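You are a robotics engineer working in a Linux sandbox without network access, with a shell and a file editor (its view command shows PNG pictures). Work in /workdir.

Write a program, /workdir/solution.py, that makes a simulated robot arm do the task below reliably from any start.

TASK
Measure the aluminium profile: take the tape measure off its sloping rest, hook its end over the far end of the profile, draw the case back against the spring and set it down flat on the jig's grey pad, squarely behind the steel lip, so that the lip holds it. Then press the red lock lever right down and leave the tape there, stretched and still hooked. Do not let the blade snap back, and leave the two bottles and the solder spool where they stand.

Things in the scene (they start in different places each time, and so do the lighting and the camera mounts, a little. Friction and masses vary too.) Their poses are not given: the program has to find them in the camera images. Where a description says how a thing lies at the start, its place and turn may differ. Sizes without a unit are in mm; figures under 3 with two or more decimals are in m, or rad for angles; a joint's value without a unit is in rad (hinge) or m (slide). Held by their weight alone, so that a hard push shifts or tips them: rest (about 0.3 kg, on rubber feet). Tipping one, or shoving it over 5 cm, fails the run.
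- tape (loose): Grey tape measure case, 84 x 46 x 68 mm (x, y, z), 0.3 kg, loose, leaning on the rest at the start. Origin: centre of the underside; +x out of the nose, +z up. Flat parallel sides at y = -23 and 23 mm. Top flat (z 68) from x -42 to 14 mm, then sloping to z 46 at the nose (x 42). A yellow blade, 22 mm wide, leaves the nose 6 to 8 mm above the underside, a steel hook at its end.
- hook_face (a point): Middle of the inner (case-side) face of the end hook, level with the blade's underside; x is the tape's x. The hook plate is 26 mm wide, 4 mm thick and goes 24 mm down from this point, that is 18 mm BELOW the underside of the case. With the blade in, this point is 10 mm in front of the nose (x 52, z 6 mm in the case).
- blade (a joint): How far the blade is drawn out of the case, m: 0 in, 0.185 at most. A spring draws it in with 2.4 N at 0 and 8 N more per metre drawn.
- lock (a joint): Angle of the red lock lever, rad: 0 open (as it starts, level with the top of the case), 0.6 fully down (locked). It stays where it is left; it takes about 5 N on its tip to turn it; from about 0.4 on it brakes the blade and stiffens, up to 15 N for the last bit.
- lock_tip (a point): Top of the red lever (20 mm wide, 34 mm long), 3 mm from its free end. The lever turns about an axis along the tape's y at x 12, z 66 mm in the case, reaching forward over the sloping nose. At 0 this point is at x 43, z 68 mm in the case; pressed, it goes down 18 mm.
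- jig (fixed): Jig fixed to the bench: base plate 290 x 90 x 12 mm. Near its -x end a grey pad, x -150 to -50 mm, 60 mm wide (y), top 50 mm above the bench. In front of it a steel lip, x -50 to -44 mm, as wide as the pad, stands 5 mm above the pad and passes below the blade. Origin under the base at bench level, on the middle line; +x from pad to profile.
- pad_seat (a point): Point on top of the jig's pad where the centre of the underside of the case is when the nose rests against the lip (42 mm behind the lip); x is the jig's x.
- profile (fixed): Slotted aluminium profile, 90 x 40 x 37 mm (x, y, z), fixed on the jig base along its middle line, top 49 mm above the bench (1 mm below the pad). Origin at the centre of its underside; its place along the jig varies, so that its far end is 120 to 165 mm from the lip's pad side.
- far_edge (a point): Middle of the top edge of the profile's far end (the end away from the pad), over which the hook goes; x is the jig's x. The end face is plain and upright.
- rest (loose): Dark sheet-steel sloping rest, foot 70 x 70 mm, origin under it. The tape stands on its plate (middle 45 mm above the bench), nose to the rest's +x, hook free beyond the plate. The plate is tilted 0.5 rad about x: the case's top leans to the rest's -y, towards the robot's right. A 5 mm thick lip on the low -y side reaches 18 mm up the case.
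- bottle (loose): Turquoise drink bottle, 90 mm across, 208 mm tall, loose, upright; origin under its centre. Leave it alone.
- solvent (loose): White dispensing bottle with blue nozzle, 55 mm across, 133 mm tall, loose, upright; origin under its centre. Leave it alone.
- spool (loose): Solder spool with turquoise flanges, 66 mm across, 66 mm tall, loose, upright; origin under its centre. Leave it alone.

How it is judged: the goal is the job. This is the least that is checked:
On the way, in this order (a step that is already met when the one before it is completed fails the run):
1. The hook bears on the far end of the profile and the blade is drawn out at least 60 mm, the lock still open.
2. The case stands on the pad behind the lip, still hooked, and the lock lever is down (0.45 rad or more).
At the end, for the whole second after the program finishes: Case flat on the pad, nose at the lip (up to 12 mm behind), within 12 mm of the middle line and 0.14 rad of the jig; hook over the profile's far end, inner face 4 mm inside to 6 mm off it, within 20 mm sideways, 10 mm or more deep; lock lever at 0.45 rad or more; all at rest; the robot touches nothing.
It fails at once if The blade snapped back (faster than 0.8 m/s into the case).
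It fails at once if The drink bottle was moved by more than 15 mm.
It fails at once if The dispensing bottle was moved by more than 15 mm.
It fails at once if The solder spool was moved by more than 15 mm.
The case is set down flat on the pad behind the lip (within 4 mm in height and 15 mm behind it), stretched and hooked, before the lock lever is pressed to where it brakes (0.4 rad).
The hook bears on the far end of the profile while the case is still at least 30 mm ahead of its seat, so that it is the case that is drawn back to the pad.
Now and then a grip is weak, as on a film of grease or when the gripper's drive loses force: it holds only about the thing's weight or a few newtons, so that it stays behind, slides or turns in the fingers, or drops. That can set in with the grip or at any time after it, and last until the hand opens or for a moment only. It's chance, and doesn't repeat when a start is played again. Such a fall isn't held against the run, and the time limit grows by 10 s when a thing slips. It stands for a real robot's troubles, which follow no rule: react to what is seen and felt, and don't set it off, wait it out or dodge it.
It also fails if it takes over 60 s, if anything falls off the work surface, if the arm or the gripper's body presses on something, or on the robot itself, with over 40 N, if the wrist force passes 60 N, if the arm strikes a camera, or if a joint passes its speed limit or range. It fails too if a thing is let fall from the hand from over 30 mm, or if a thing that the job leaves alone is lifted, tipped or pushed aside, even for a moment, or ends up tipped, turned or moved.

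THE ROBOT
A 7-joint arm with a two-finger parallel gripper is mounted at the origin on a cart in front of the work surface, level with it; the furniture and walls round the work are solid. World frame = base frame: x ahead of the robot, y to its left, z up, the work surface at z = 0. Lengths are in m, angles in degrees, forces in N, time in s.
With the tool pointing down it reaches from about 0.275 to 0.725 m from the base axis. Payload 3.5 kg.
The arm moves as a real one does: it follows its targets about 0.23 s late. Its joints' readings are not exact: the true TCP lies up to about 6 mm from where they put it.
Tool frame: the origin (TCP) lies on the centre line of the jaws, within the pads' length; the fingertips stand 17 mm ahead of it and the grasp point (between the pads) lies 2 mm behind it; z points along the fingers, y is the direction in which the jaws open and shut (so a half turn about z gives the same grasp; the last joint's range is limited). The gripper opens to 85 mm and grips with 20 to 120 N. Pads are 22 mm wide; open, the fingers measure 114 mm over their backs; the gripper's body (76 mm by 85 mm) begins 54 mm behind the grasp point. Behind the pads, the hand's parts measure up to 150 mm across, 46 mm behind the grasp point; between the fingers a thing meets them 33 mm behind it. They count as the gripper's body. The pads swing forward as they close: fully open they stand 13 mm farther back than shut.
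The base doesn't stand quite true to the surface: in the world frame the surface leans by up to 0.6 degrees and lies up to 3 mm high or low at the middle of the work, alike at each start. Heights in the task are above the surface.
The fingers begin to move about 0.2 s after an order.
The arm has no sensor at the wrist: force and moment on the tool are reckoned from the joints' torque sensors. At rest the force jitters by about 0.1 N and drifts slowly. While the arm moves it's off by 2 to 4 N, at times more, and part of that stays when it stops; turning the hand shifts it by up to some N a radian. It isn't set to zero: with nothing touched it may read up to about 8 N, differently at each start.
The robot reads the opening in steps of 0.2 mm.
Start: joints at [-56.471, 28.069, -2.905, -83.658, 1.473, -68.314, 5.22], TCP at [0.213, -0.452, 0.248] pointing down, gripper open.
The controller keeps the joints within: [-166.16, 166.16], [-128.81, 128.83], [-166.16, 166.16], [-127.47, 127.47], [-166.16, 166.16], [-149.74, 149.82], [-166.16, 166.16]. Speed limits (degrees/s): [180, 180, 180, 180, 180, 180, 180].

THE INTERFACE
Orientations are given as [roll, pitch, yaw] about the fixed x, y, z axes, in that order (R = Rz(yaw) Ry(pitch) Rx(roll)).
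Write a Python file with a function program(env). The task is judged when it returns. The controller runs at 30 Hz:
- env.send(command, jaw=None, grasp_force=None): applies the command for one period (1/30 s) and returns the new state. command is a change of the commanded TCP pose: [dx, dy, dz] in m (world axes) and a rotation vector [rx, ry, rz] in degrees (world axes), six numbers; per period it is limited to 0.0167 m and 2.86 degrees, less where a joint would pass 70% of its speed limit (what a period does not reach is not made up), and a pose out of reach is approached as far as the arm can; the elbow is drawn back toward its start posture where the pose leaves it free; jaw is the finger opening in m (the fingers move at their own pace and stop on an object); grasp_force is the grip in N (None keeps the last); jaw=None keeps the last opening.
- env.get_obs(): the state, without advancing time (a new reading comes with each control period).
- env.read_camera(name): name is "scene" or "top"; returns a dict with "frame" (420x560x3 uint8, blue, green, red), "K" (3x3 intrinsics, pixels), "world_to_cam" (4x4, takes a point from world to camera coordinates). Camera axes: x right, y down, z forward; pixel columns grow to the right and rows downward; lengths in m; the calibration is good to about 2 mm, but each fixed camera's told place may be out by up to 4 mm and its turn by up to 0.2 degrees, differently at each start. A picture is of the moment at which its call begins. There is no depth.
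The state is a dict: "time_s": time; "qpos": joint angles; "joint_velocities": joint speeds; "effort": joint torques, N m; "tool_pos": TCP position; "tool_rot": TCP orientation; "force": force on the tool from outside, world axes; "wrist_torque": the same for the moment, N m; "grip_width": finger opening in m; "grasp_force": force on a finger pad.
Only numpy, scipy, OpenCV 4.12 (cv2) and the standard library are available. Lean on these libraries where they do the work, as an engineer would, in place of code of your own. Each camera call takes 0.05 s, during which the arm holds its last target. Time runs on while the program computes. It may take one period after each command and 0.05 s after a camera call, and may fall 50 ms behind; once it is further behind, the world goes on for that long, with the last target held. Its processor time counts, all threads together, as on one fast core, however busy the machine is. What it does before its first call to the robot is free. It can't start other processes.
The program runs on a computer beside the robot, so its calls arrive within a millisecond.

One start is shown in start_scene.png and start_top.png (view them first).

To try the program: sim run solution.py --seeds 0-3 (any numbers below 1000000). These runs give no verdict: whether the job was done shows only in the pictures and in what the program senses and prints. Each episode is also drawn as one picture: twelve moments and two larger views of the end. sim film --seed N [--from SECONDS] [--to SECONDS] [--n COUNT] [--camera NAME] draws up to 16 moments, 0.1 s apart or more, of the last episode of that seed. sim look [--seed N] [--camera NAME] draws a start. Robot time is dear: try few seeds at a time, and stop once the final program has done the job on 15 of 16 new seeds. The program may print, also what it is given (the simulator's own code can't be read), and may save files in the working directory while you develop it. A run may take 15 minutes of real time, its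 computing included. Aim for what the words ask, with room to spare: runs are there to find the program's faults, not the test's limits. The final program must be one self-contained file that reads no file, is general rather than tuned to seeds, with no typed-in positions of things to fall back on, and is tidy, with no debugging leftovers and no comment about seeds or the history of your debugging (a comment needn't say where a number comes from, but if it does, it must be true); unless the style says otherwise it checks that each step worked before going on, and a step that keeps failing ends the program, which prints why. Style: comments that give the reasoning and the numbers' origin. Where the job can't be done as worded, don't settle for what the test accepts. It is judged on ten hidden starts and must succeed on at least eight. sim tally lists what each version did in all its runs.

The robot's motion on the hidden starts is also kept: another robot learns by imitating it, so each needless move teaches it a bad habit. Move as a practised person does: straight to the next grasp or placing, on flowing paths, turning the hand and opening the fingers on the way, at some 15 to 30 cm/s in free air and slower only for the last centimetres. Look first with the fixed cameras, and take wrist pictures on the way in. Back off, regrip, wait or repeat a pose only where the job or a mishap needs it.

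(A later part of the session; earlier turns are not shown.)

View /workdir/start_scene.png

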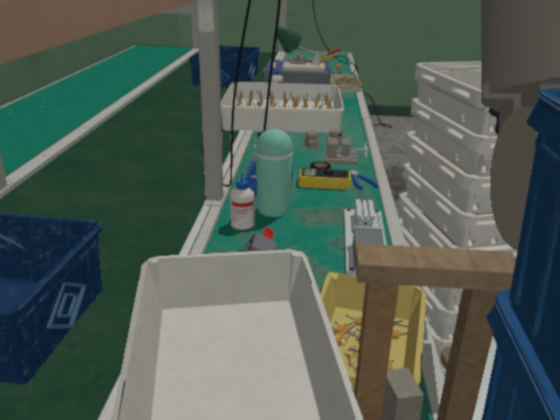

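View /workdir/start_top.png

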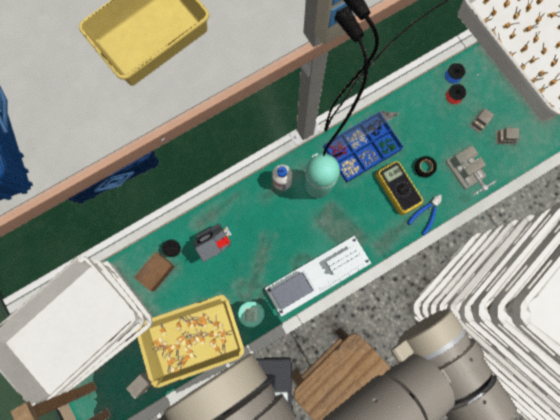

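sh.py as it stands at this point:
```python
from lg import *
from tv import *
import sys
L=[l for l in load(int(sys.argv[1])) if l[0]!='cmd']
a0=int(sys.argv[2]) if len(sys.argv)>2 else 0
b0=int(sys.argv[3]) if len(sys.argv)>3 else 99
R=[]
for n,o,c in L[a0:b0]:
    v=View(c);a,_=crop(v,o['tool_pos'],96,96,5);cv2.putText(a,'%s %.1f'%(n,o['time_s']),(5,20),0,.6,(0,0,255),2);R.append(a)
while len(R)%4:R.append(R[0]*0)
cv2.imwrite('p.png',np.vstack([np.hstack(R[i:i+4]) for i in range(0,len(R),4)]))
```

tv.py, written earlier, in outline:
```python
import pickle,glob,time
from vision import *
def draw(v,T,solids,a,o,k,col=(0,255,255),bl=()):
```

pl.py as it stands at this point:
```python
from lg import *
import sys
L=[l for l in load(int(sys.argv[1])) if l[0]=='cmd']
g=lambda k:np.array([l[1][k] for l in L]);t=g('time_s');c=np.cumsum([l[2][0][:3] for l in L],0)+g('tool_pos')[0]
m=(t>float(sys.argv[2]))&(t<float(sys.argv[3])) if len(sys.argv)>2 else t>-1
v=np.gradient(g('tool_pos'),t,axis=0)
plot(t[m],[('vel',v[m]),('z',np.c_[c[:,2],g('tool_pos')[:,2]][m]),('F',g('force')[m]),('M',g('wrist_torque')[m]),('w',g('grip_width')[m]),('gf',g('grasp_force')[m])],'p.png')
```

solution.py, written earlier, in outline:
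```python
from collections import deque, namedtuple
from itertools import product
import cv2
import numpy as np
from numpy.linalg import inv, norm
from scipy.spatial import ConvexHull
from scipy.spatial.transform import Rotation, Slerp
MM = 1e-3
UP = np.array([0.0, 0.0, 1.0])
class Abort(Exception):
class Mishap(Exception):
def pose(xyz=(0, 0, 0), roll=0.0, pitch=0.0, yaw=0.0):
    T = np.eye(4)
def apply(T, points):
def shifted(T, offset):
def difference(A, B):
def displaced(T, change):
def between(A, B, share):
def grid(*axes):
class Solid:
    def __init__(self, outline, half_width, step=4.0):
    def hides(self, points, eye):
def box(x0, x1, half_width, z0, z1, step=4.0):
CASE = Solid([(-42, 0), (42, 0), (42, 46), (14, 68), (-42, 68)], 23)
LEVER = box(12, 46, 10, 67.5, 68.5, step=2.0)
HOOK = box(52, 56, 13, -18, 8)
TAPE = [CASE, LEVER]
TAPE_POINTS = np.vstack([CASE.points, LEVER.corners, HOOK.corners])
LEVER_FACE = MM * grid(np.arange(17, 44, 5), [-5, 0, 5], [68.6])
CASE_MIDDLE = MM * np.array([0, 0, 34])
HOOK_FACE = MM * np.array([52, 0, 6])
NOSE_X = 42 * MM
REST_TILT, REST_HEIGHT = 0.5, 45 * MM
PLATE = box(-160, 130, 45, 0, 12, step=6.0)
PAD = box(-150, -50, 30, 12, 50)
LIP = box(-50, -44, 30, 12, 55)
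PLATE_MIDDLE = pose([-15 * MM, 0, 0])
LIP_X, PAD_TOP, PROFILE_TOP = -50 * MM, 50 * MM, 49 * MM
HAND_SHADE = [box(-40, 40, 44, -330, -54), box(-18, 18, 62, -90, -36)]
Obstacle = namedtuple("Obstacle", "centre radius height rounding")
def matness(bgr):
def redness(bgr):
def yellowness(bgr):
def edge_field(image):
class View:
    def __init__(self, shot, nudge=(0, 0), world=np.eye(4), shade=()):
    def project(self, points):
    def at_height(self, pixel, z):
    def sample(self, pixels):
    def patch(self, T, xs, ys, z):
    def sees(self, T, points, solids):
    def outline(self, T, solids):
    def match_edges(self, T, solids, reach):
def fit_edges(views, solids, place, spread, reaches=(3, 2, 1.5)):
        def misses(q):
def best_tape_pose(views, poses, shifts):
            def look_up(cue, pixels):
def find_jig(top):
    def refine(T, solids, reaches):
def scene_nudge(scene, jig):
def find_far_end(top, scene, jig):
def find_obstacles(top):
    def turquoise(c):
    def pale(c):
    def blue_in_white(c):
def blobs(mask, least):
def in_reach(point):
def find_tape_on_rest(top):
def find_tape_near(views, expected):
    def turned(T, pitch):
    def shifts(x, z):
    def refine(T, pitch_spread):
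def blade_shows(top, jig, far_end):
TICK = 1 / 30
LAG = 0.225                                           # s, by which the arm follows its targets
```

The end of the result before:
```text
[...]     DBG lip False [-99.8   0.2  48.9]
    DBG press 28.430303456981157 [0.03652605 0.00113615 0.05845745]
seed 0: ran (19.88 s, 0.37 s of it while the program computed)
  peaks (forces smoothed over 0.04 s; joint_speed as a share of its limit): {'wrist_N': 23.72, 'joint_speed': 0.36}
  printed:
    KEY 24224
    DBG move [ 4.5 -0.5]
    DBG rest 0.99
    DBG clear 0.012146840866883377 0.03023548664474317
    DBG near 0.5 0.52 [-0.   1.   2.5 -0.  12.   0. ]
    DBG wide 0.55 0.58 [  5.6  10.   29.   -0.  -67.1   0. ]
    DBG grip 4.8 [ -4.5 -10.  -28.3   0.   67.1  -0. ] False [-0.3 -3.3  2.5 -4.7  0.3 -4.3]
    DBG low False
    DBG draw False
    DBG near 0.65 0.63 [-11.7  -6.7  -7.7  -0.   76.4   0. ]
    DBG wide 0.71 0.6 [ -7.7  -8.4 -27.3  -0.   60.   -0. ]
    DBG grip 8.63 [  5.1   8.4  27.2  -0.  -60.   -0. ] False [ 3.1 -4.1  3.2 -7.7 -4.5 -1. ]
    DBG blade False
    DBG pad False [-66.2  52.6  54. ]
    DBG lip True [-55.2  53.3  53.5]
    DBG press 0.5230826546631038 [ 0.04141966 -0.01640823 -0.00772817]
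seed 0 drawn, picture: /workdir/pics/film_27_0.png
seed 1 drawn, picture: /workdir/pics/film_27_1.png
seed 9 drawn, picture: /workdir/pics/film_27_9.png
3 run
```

```bash
cd /workdir; python3 sh.py 1 2; cp p.png p1.png; python3 sh.py 0 2 7; cp p.png p2.png; cat > tv3.py <<'E'
import pickle,glob
from solution import *
from tv import crop
L=[]
for i in (0,1,3,5,8,9,14,15,16,17,13,11):
    d=pickle.load(open('data/s%03d.pkl'%i,'rb'));top=View(d['top'][0]);J=find_jig(top)
    v=View(d['scene'][0],scene_nudge(View(d['scene'][0]),J))
    a,o=crop(v,apply(J,[-.03,0,.03]),80,80,6)
    for p in v.outline(J,[PLATE,PAD,LIP])[1]: cv2.circle(a,tuple(((p-o+.5)*6).astype(int)),1,(0,0,255))
    cv2.putText(a,str(i),(5,20),0,.7,(0,0,255),2);L.append(a)
cv2.imwrite('s0.png',np.vstack([np.hstack(L[i:i+4]) for i in range(0,12,4)]))
E
python3 tv3.py >/dev/null
```

View /workdir/p1.png

View /workdir/p2.png

View /workdir/s0.png

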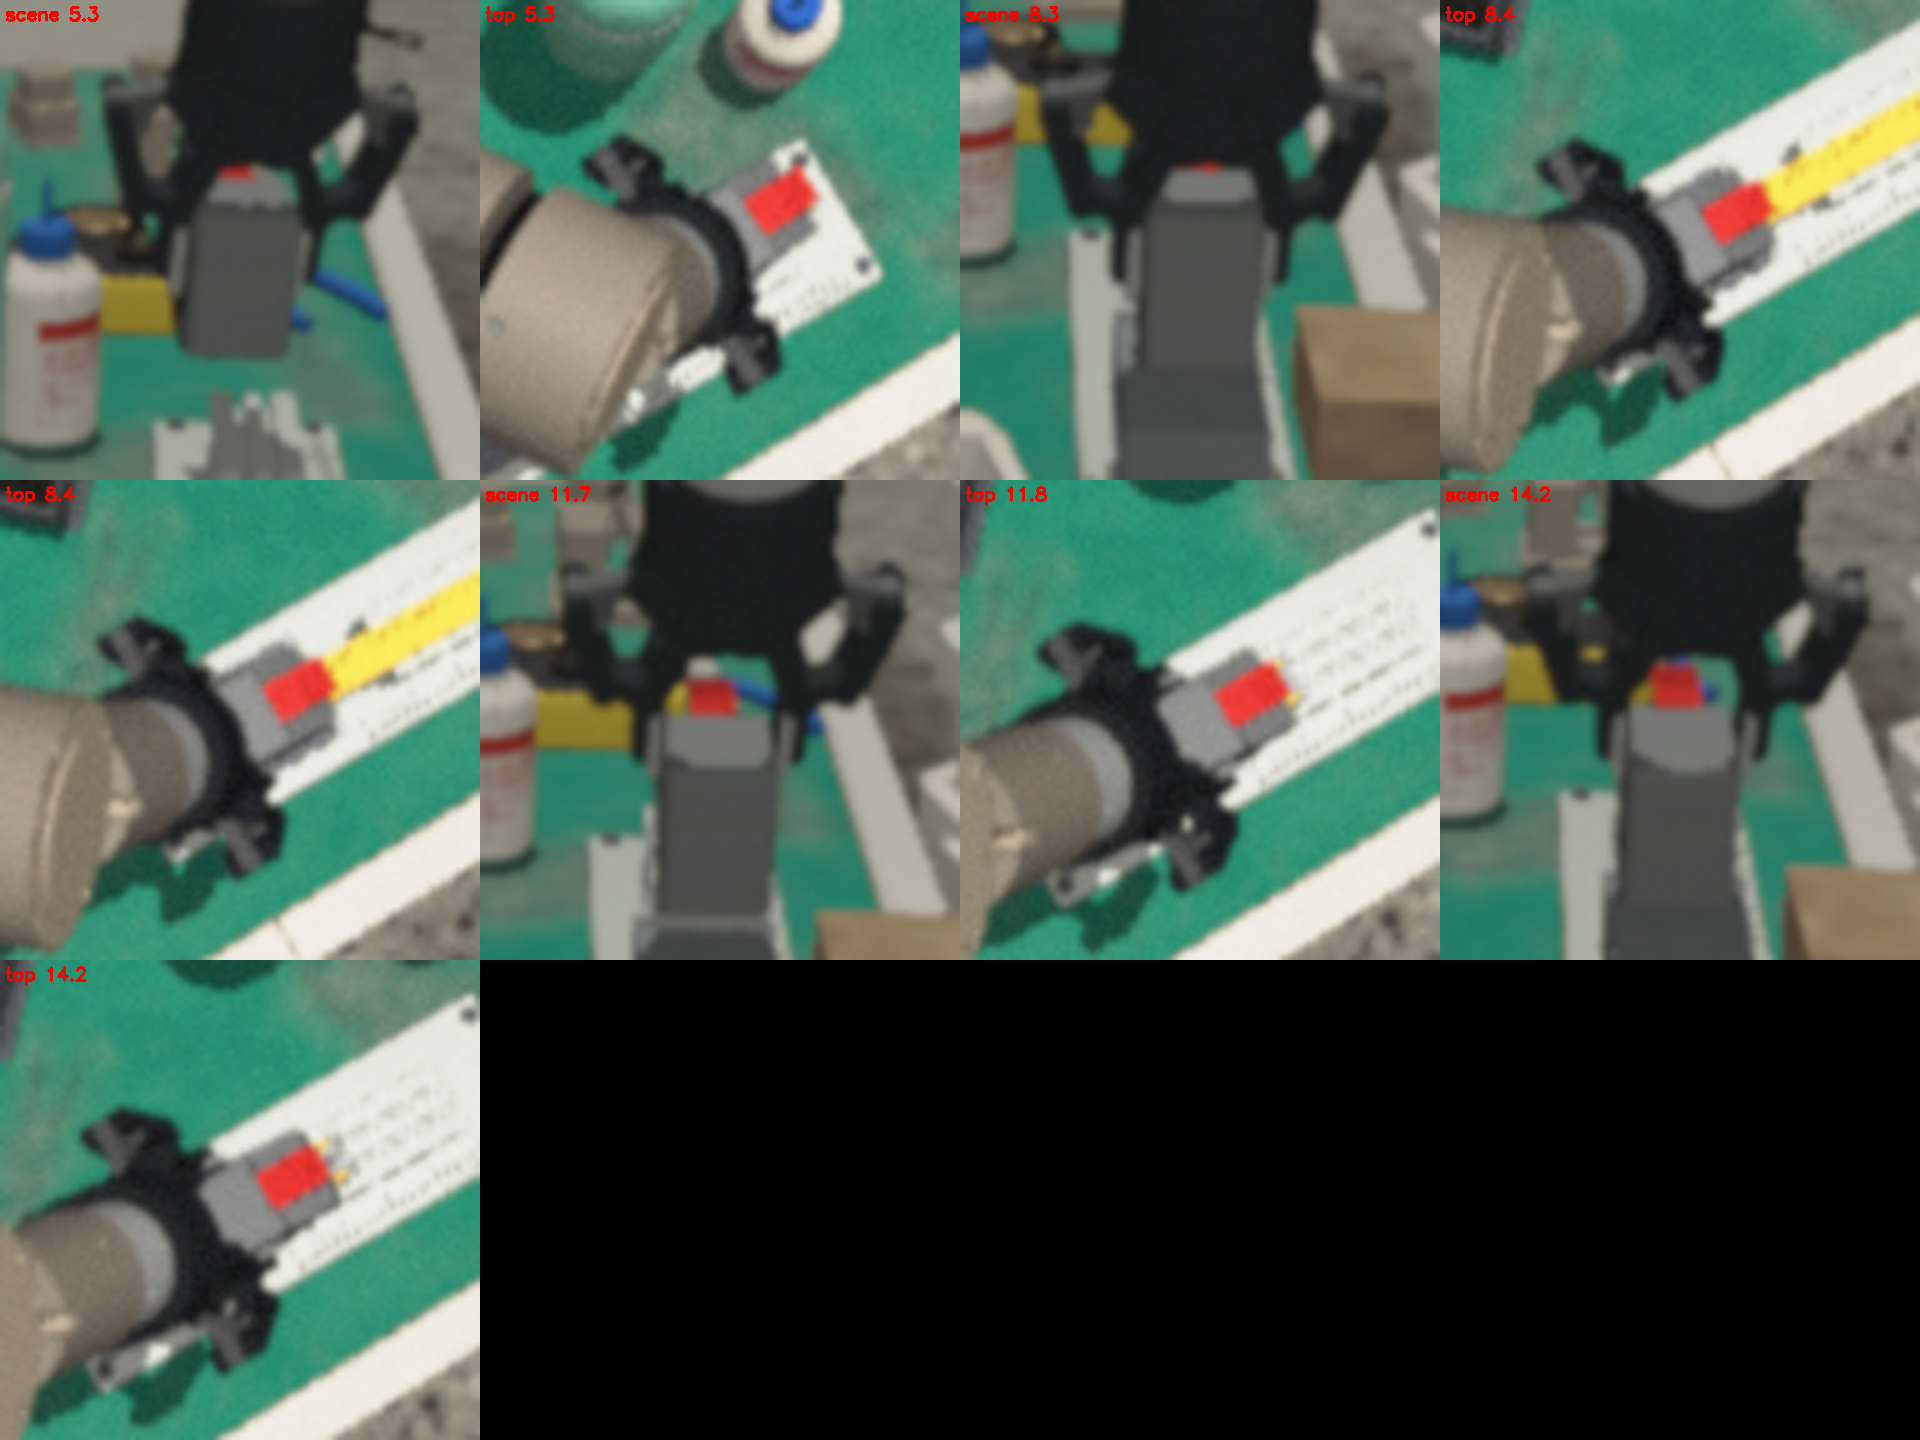

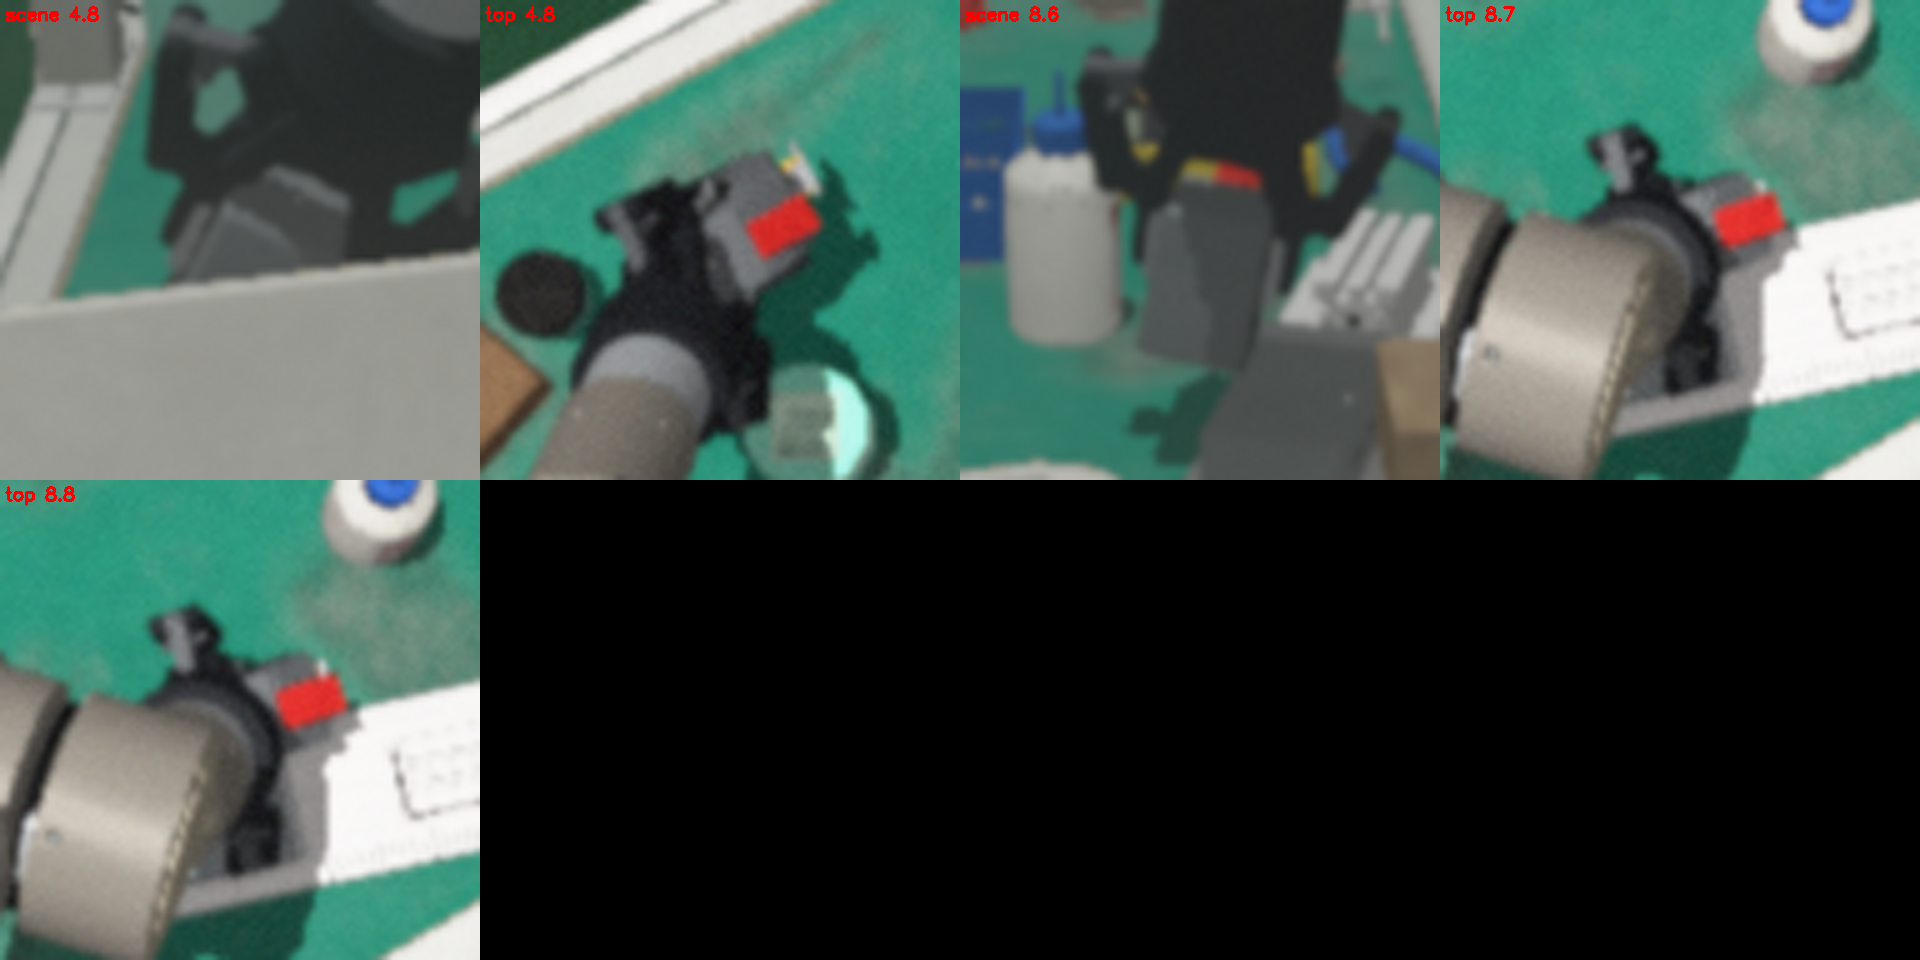

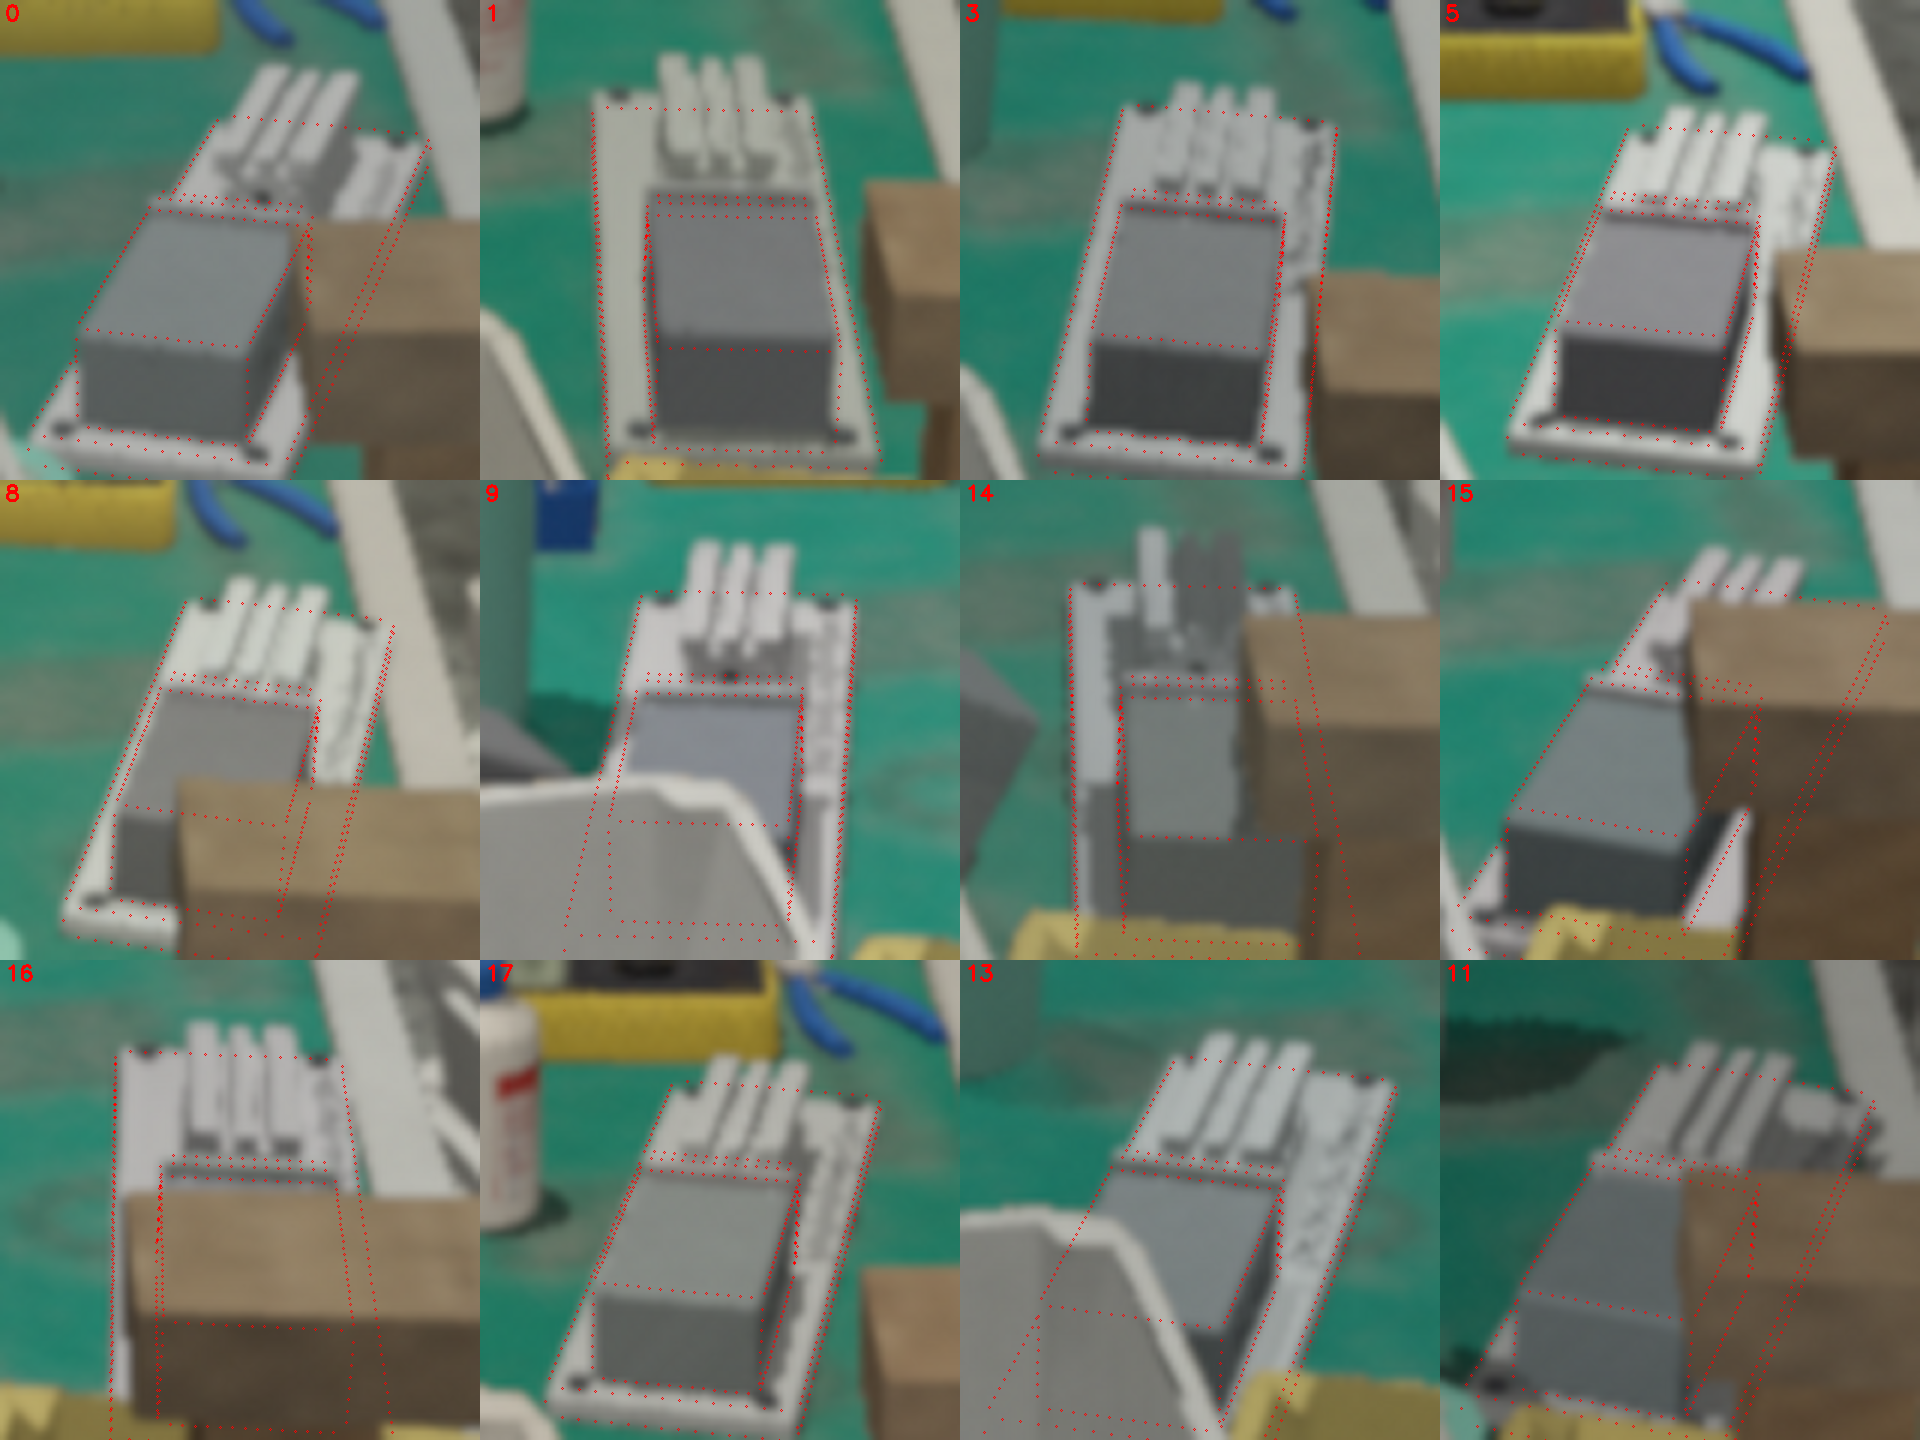

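```bash
cd /workdir; python3 pl.py 1 2 16; cp p.png p1.png; python3 pl.py 9 2 16; cp p.png p2.png; python3 pl.py 0 2 9
```

View /workdir/p1.png

View /workdir/p2.png

View /workdir/p.png

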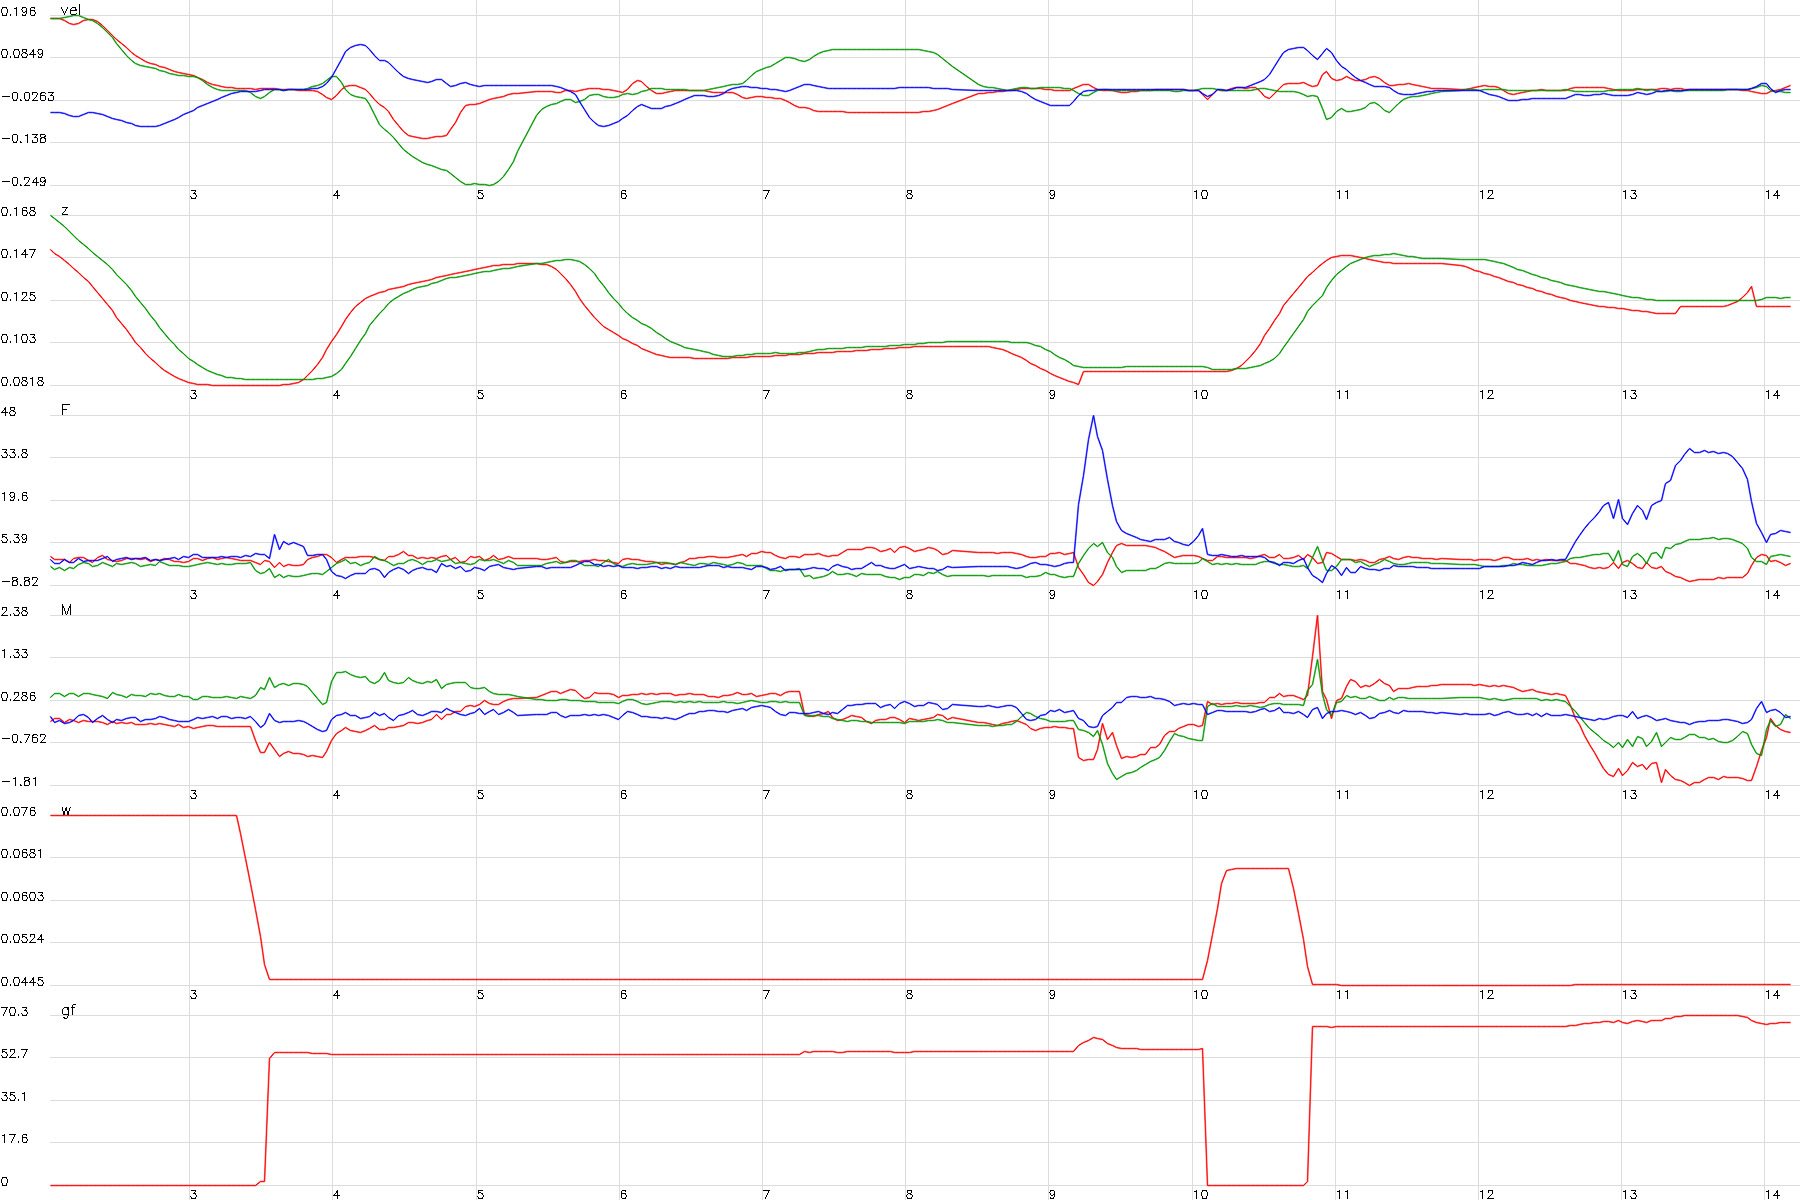

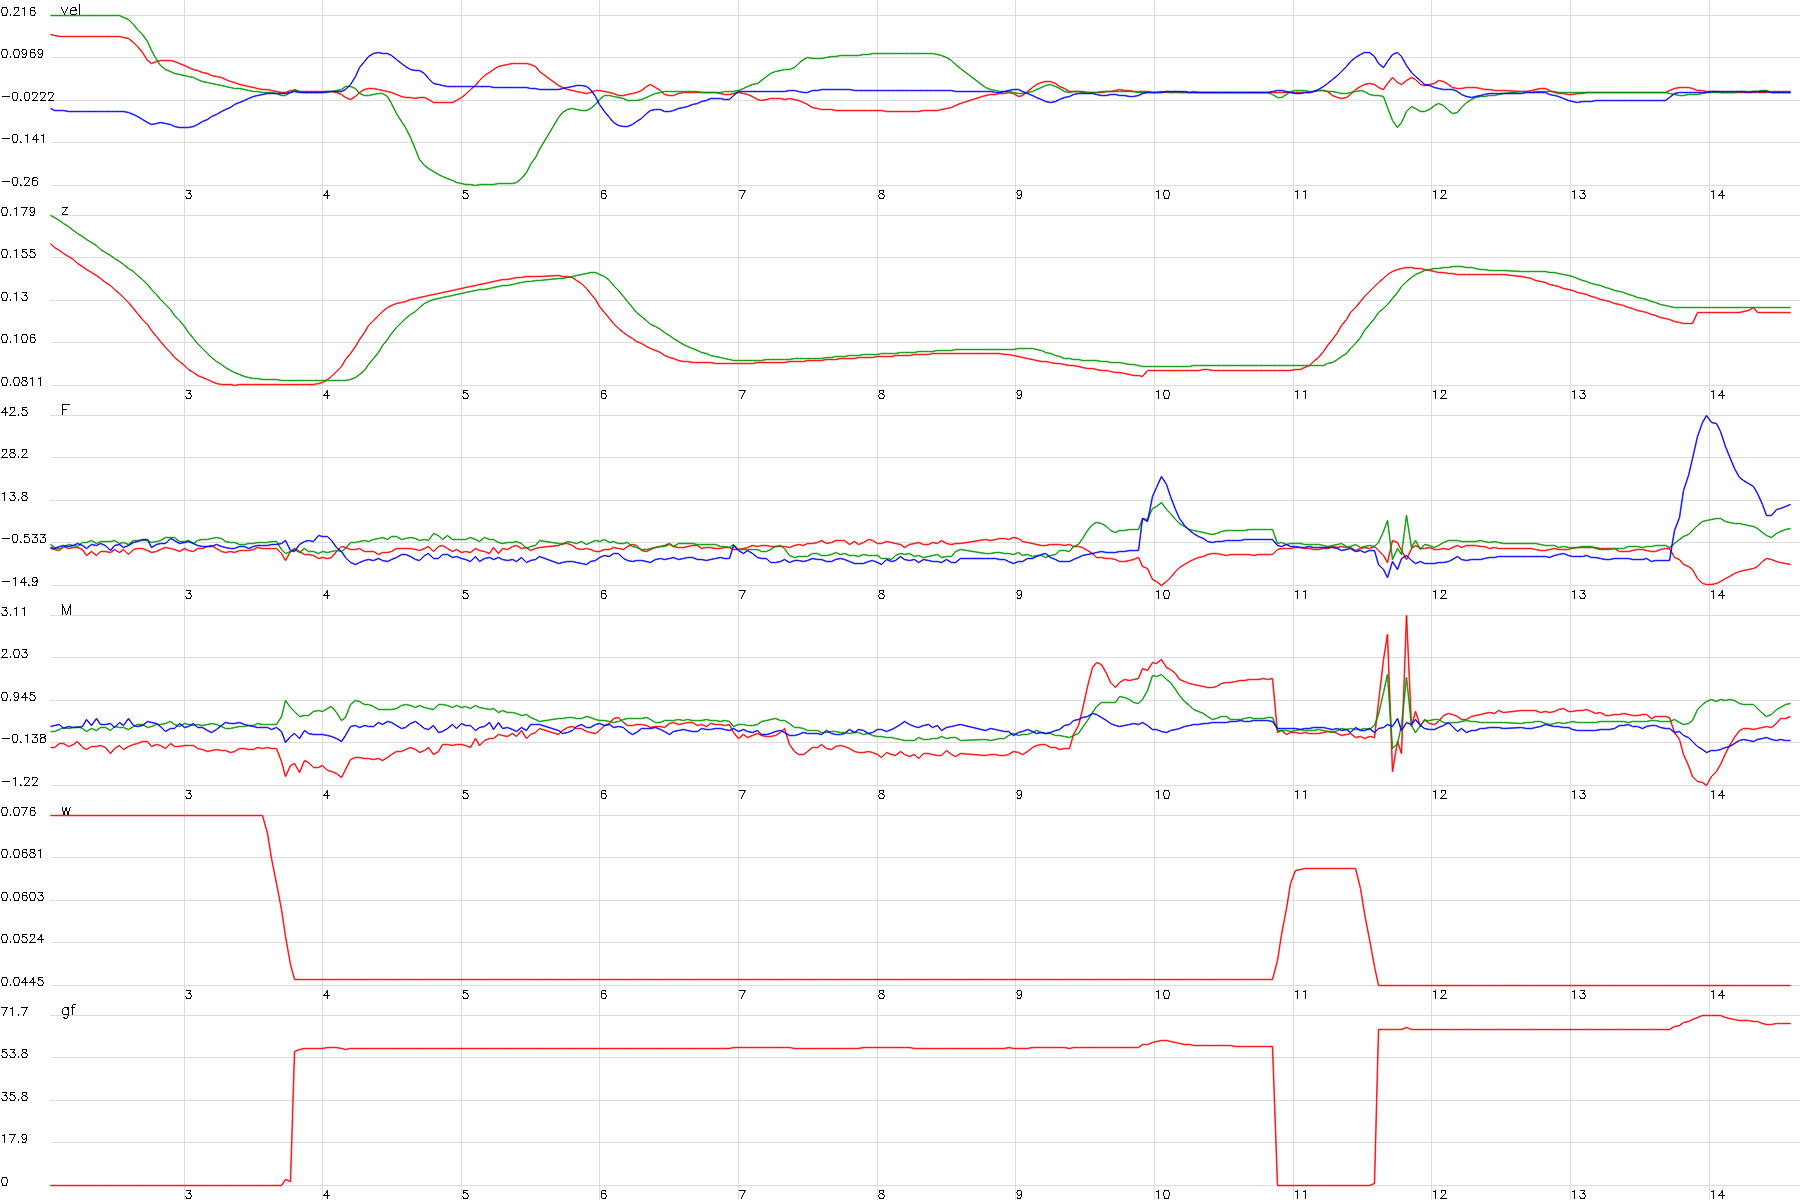

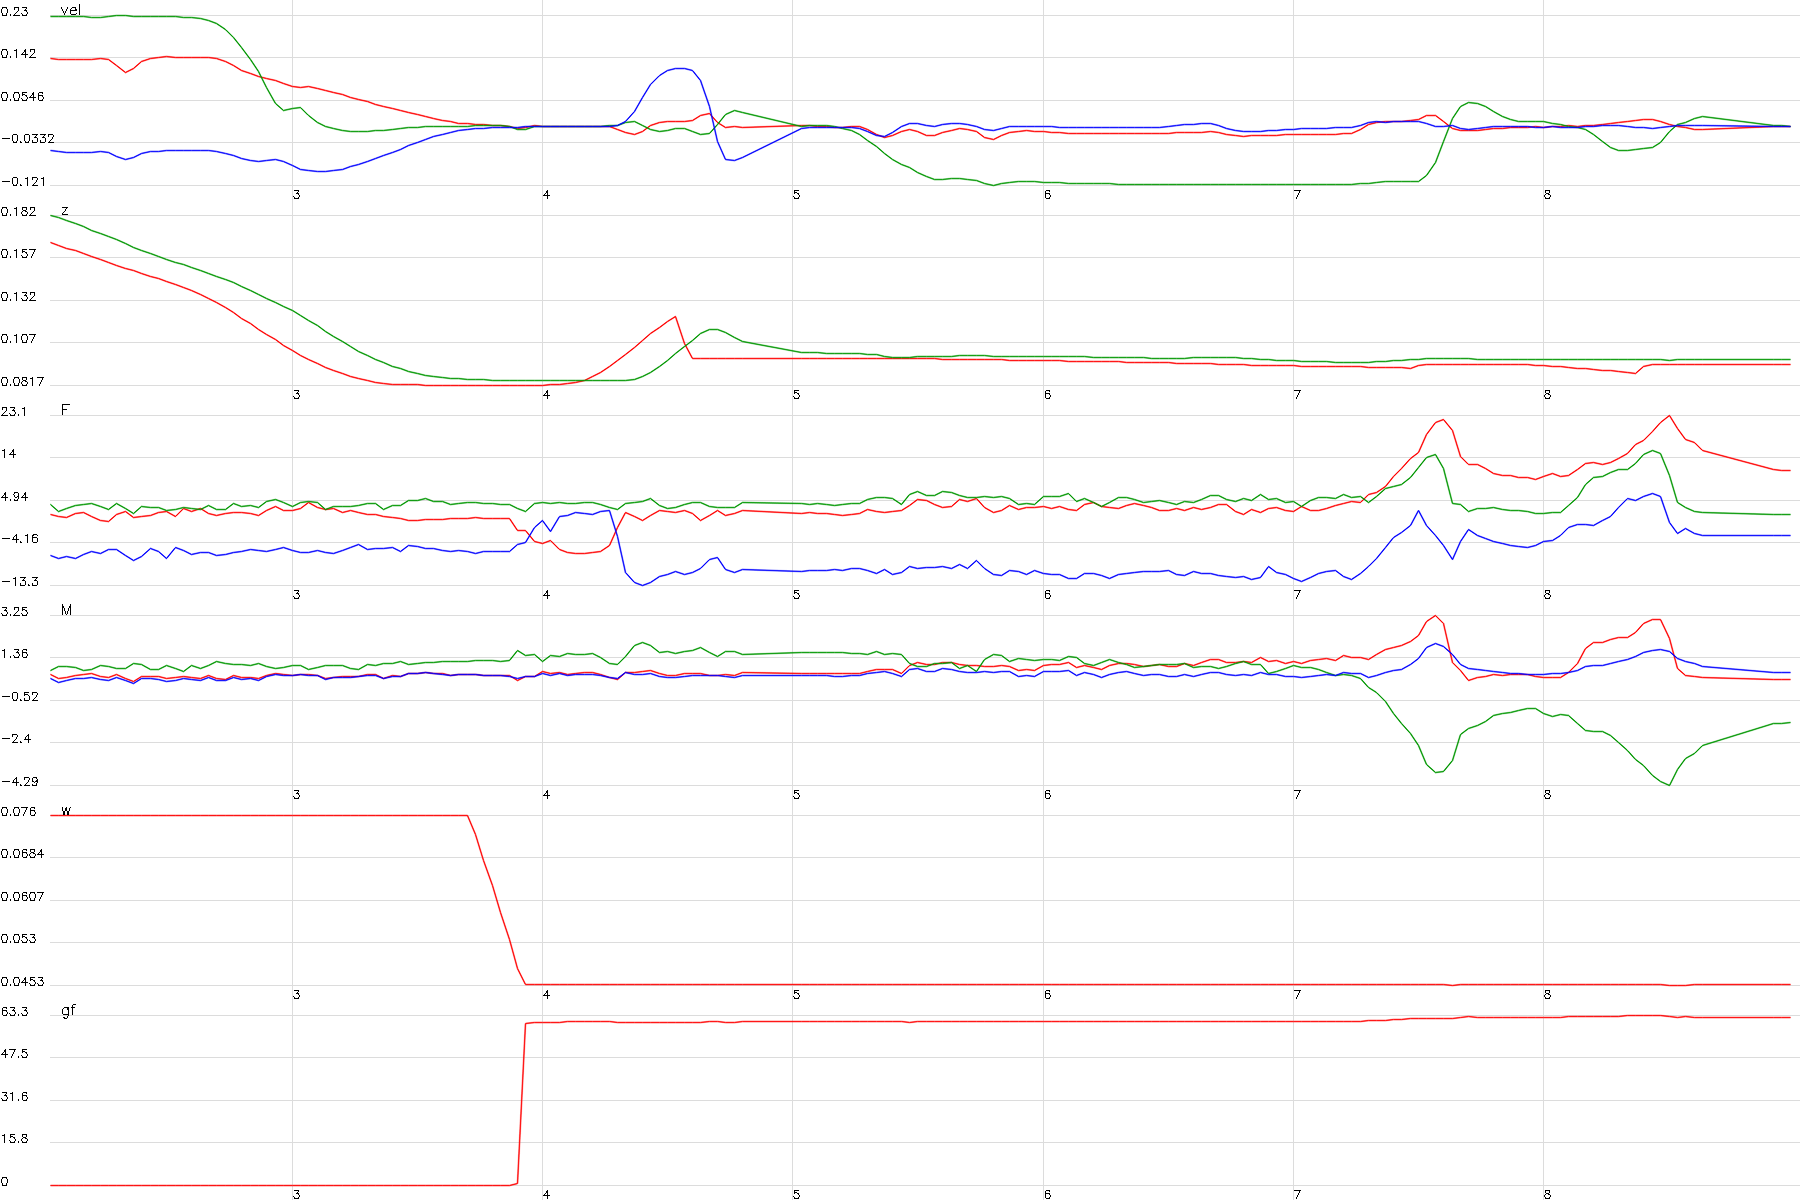

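```bash
cd /workdir; cat > tv4.py <<'E'
import pickle,glob
from solution import *
import solution
solution.print=lambda *a:None
for i in range(20):
    d=pickle.load(open('data/s%03d.pkl'%i,'rb'));top=View(d['top'][0]);J=find_jig(top);T=find_tape_on_rest(top);sc=View(d['scene'][0])
    p=sc.project(apply(T,[.029,0,.066]));o=grid(np.arange(-14,15),np.arange(-14,15))+p.round()
    c=sc.sample(o[None])[0];w=np.clip(c[:,2]-c[:,:2].max(1)-15,0,None)*(redness(c)>.3);lev=(w@o)/w.sum()-p
    ac=sc.from_world[:2,:3];k=apply(sc.from_world,J[:3,3])[2]/sc.K[0,0]
    def f(st,sol,r):
        S,s=fit_edges([sc],sol,lambda p:shifted(J,(st*k+p)@ac),[3*MM]*2,r);return sc.project(S[:3,3])-sc.project(J[:3,3]),s
    a=f(lev,[PLATE,PAD],(2,1.5,1.5));b=max((f(st,[PLATE,PAD],(2,1.5,1.5)) for st in grid([-3,0,3],[-3,-1,1,3])),key=lambda x:x[1])
    xs, ys = np.arange(-50, 150) * MM, np.arange(-18, 19, 2) * MM;ends = np.flatnonzero((xs > 60 * MM) & (xs < 125 * MM))
    above = top.patch(J, xs, ys, PROFILE_TOP).mean((0, 2));near = np.array([above[e - 89:e - 85].mean() - above[e - 95:e - 91].mean() for e in ends])
    print(i,lev.round(1),a[0].round(1),round(a[1],2),b[0].round(1),round(b[1],2),'far',[round(1e3*find_far_end(top,View(d['scene'][0],n),J)) for n in (lev,a[0],b[0])],round(1e3*xs[ends[near.argmax()]]))
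E
python3 tv4.py
```

```text
0 [ 4.8 -0.3] [ 4.  -0.5] 0.49 [3.2 1. ] 0.5 far [103, 103, 109] 108
1 [-3.2 -2.4] [-1.3 -1.3] 0.7 [-1.1  1.1] 0.73 far [67, 76, 88] 83
2 [1.3 1.2] [1.8 1.6] 0.45 [1.9 1.7] 0.45 far [94, 95, 95] 64
3 [-2.3 -2.9] [-1.1 -2.5] 0.68 [-1.5 -0.3] 0.73 far [71, 71, 79] 76
4 [-3.5 -3.5] [-2.7 -3.5] 0.27 [-1.8 -1.2] 0.58 far [93, 87, 100] 99
5 [-1.8 -2.2] [-2.4 -2.3] 0.6 [-3. -1.] 0.63 far [67, 67, 76] 73
6 [-4.  -3.6] [-3.3 -2.8] 0.23 [-1.4 -0.3] 0.64 far [101, 111, 119] 116
7 [ 1.6 -0.7] [ 1.6 -0.8] 0.2 [1.8 1.5] 0.32 far [97, 97, 105] 103
8 [-1. -3.] [-1.2 -3. ] 0.41 [-1.4 -2.9] 0.43 far [71, 71, 71] 76
9 [ 2.5 -1.1] [ 3.  -0.8] 0.55 [2.9 1.4] 0.57 far [97, 97, 107] 103
10 [-0.  -2.5] [ 0.9 -2.3] 0.26 [ 0.6 -0.1] 0.42 far [87, 87, 95] 94
11 [-2.6 -2.8] [-2.5 -1.8] 0.17 [-0.8 -1.3] 0.32 far [67, 74, 74] 61
12 [ 1.8 -2.6] [ 1.8 -3.1] 0.43 [ 1.5 -3.1] 0.47 far [83, 77, 77] 88
13 [ 0.4 -3.1] [ 0.1 -2.8] 0.19 [ 2.2 -0.3] 0.4 far [67, 67, 76] 76
14 [-0.4 -2.3] [-0.6 -2.3] 0.41 [-0.5 -0.3] 0.41 far [94, 94, 101] 100
15 [ 1. -2.] [ 1.6 -1.3] 0.18 [1.9 0.9] 0.33 far [81, 91, 97] 97
16 [-1.8  0.5] [-1.9  0.4] 0.43 [-2.3  0.3] 0.33 far [71, 71, 71] 77
17 [-4.6 -3.2] [-5.4 -3.1] 0.25 [-3.1 -0.7] 0.67 far [74, 74, 83] 80
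18 [-0.5 -2.1] [-0.  -1.7] 0.14 [2.2 0.5] 0.46 far [101, 103, 115] 116
19 [ 0.9 -2.6] [ 1.  -2.8] 0.25 [ 2.  -0.5] 0.49 far [79, 79, 87] 85
```

```bash
cd /workdir; python3 - <<'E'
s=open('tv4.py').read()
s=s.replace("    a=f(lev,[PLATE,PAD],(2,1.5,1.5));b=max((f(st,[PLATE,PAD],","    sc.shade=[(box(-56,-40,32,40,60),J)];PT=box(-160,130,45,11.5,12.5);lev+=[0,2.2]\n    a=f(lev,[PT,PAD],(2,1.5,1.5));b=max((f(st,[PT,PAD],")
open('tv4.py','w').write(s)
E
python3 tv4.py
```

```text
0 [4.8 1.9] [3.3 1.1] 0.63 [3.2 1.1] 0.62 far [113, 110, 110] 108
1 [-3.2 -0.2] [-1.4 -0.5] 0.84 [-1.4 -0.9] 0.85 far [80, 79, 77] 83
2 [1.3 3.4] [0.9 3.5] 0.48 [0.9 3.5] 0.47 far [102, 103, 103] 64
3 [-2.3 -0.7] [-1.6 -0.1] 0.82 [-1.6 -0.1] 0.83 far [77, 80, 80] 76
4 [-3.5 -1.3] [-2.  -1.2] 0.81 [-1.9 -1.3] 0.82 far [101, 100, 100] 99
5 [-1.8 -0. ] [-2.6 -0.7] 0.69 [-2.6 -0.6] 0.69 far [80, 78, 78] 73
6 [-4.  -1.4] [-4.  -0.6] 0.23 [-1.4 -0.2] 0.69 far [114, 118, 119] 116
7 [1.6 1.5] [1.8 1.6] 0.3 [1.9 1.3] 0.3 far [104, 105, 103] 103
8 [-1.  -0.8] [-1.9 -1. ] 0.54 [-1.3 -2.7] 0.55 far [81, 81, 71] 76
9 [2.5 1.1] [2.9 0.9] 0.56 [ 3.  -0.2] 0.56 far [106, 104, 98] 103
10 [-0.  -0.3] [0.7 0.1] 0.53 [0.7 0.2] 0.53 far [95, 96, 97] 94
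11 [-2.6 -0.6] [-1.7  0.2] 0.31 [-0.7 -1.3] 0.39 far [78, 81, 74] 61
12 [ 1.8 -0.4] [ 1.1 -0.9] 0.6 [ 1.1 -0.9] 0.62 far [90, 89, 88] 88
13 [ 0.4 -0.9] [ 2.3 -0.5] 0.58 [ 3.2 -2.7] 0.57 far [74, 74, 67] 76
14 [-0.4 -0.1] [-0.7 -0.1] 0.4 [-0.7 -0.5] 0.4 far [103, 103, 101] 100
15 [1.  0.2] [1.9 0.9] 0.33 [2.  0.8] 0.33 far [94, 97, 97] 97
16 [-1.8  2.7] [-1.9  2.4] 0.38 [-2.3 -0.8] 0.41 far [80, 78, 67] 77
17 [-4.6 -1. ] [-3.  -0.6] 0.91 [-3.  -0.6] 0.91 far [82, 84, 84] 80
18 [-0.5  0.1] [-0.8  0.1] 0.2 [2.2 0.5] 0.59 far [114, 114, 114] 116
19 [ 0.9 -0.4] [ 2.1 -0.5] 0.77 [ 2.8 -1.7] 0.79 far [89, 87, 80] 85
```

```bash
cd /workdir; python3 - <<'E'
s=open('tv4.py').read()
s=s.replace("lev+=[0,2.2]\n","lev+=[0,2.2];sco,S=best_tape_pose([sc],[T],MM*grid(*[np.arange(-12,13,1.)]*2)@ac);S=fit_edges([sc],TAPE,lambda p:shifted(S,p@ac),[.002]*2,(1.5,))[0];l2=sc.project(S[:3,3])-sc.project(T[:3,3])\n")
s=s.replace("a=f(lev,[PT,PAD],(2,1.5,1.5))","a=f(l2,[PT,PAD],(2,1.5,1.5))").replace("grid([-3,0,3],[-3,-1,1,3])","lev+grid([-2.5,0,2.5],[0])").replace("print(i,lev.round(1)","print(i,round(sco,2),l2.round(1)")
open('tv4.py','w').write(s)
E
python3 tv4.py
```

```text
0 0.65 [4.4 0.2] [3.3 1.1] 0.61 [3.3 1.1] 0.63 far [113, 109, 110] 108
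1 0.61 [-0.9 -0.4] [-1.3  0.3] 0.83 [-1.2  0.6] 0.85 far [80, 84, 85] 83
2 0.74 [1.8 2.6] [1.  3.5] 0.48 [0.8 3.6] 0.48 far [102, 103, 103] 64
3 0.75 [-1.5 -1.9] [-1.2 -2. ] 0.75 [-1.5 -0.1] 0.83 far [77, 71, 80] 76
4 0.67 [-1.2 -2.6] [-1.9 -1.3] 0.81 [-2.  -1.2] 0.81 far [101, 100, 100] 99
5 0.82 [-2.2 -1.3] [-2.6 -0.7] 0.7 [-2.6 -0.7] 0.69 far [80, 78, 78] 73
6 0.64 [-1.6 -2.6] [-1.2 -1. ] 0.68 [-1.4 -0.4] 0.69 far [114, 115, 118] 116
7 0.71 [1.2 0.5] [1.8 1.5] 0.29 [1.8 1.6] 0.3 far [104, 104, 105] 103
8 0.77 [-1.2 -1.3] [-1.9 -1.1] 0.54 [-1.9 -1. ] 0.58 far [81, 80, 81] 76
9 0.74 [4.1 0.6] [3.  0.6] 0.57 [2.9 0.8] 0.56 far [106, 103, 104] 103
10 0.57 [ 1.5 -0.2] [0.7 0.1] 0.53 [0.8 0. ] 0.53 far [95, 96, 96] 94
11 0.73 [-0.4 -0.6] [-0.7 -1.4] 0.38 [-0.7 -1.5] 0.39 far [78, 74, 74] 61
12 0.76 [ 1.6 -0.8] [ 1.1 -0.9] 0.6 [ 1.  -0.8] 0.61 far [90, 88, 89] 88
13 0.68 [ 3.5 -1.6] [ 2.9 -1.8] 0.55 [ 2.3 -0.5] 0.58 far [74, 71, 74] 76
14 0.66 [-0.  -0.2] [-0.7 -0.2] 0.4 [-0.7 -0.1] 0.4 far [103, 102, 103] 100
15 0.62 [3.1 0.5] [2.  0.8] 0.33 [1.9 0.9] 0.33 far [94, 96, 97] 97
16 0.8 [-2.4  1.4] [-2.4  0.5] 0.41 [-1.9  2.4] 0.38 far [80, 71, 78] 77
17 0.72 [-1.7 -1.4] [-3.  -0.6] 0.91 [-3.  -0.6] 0.91 far [82, 84, 84] 80
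18 0.6 [2. 1.] [2.1 0.5] 0.59 [2.2 0.5] 0.58 far [114, 115, 114] 116
19 0.69 [ 0.5 -1. ] [ 2.1 -0.6] 0.78 [ 2.2 -0.7] 0.78 far [89, 87, 86] 85
```

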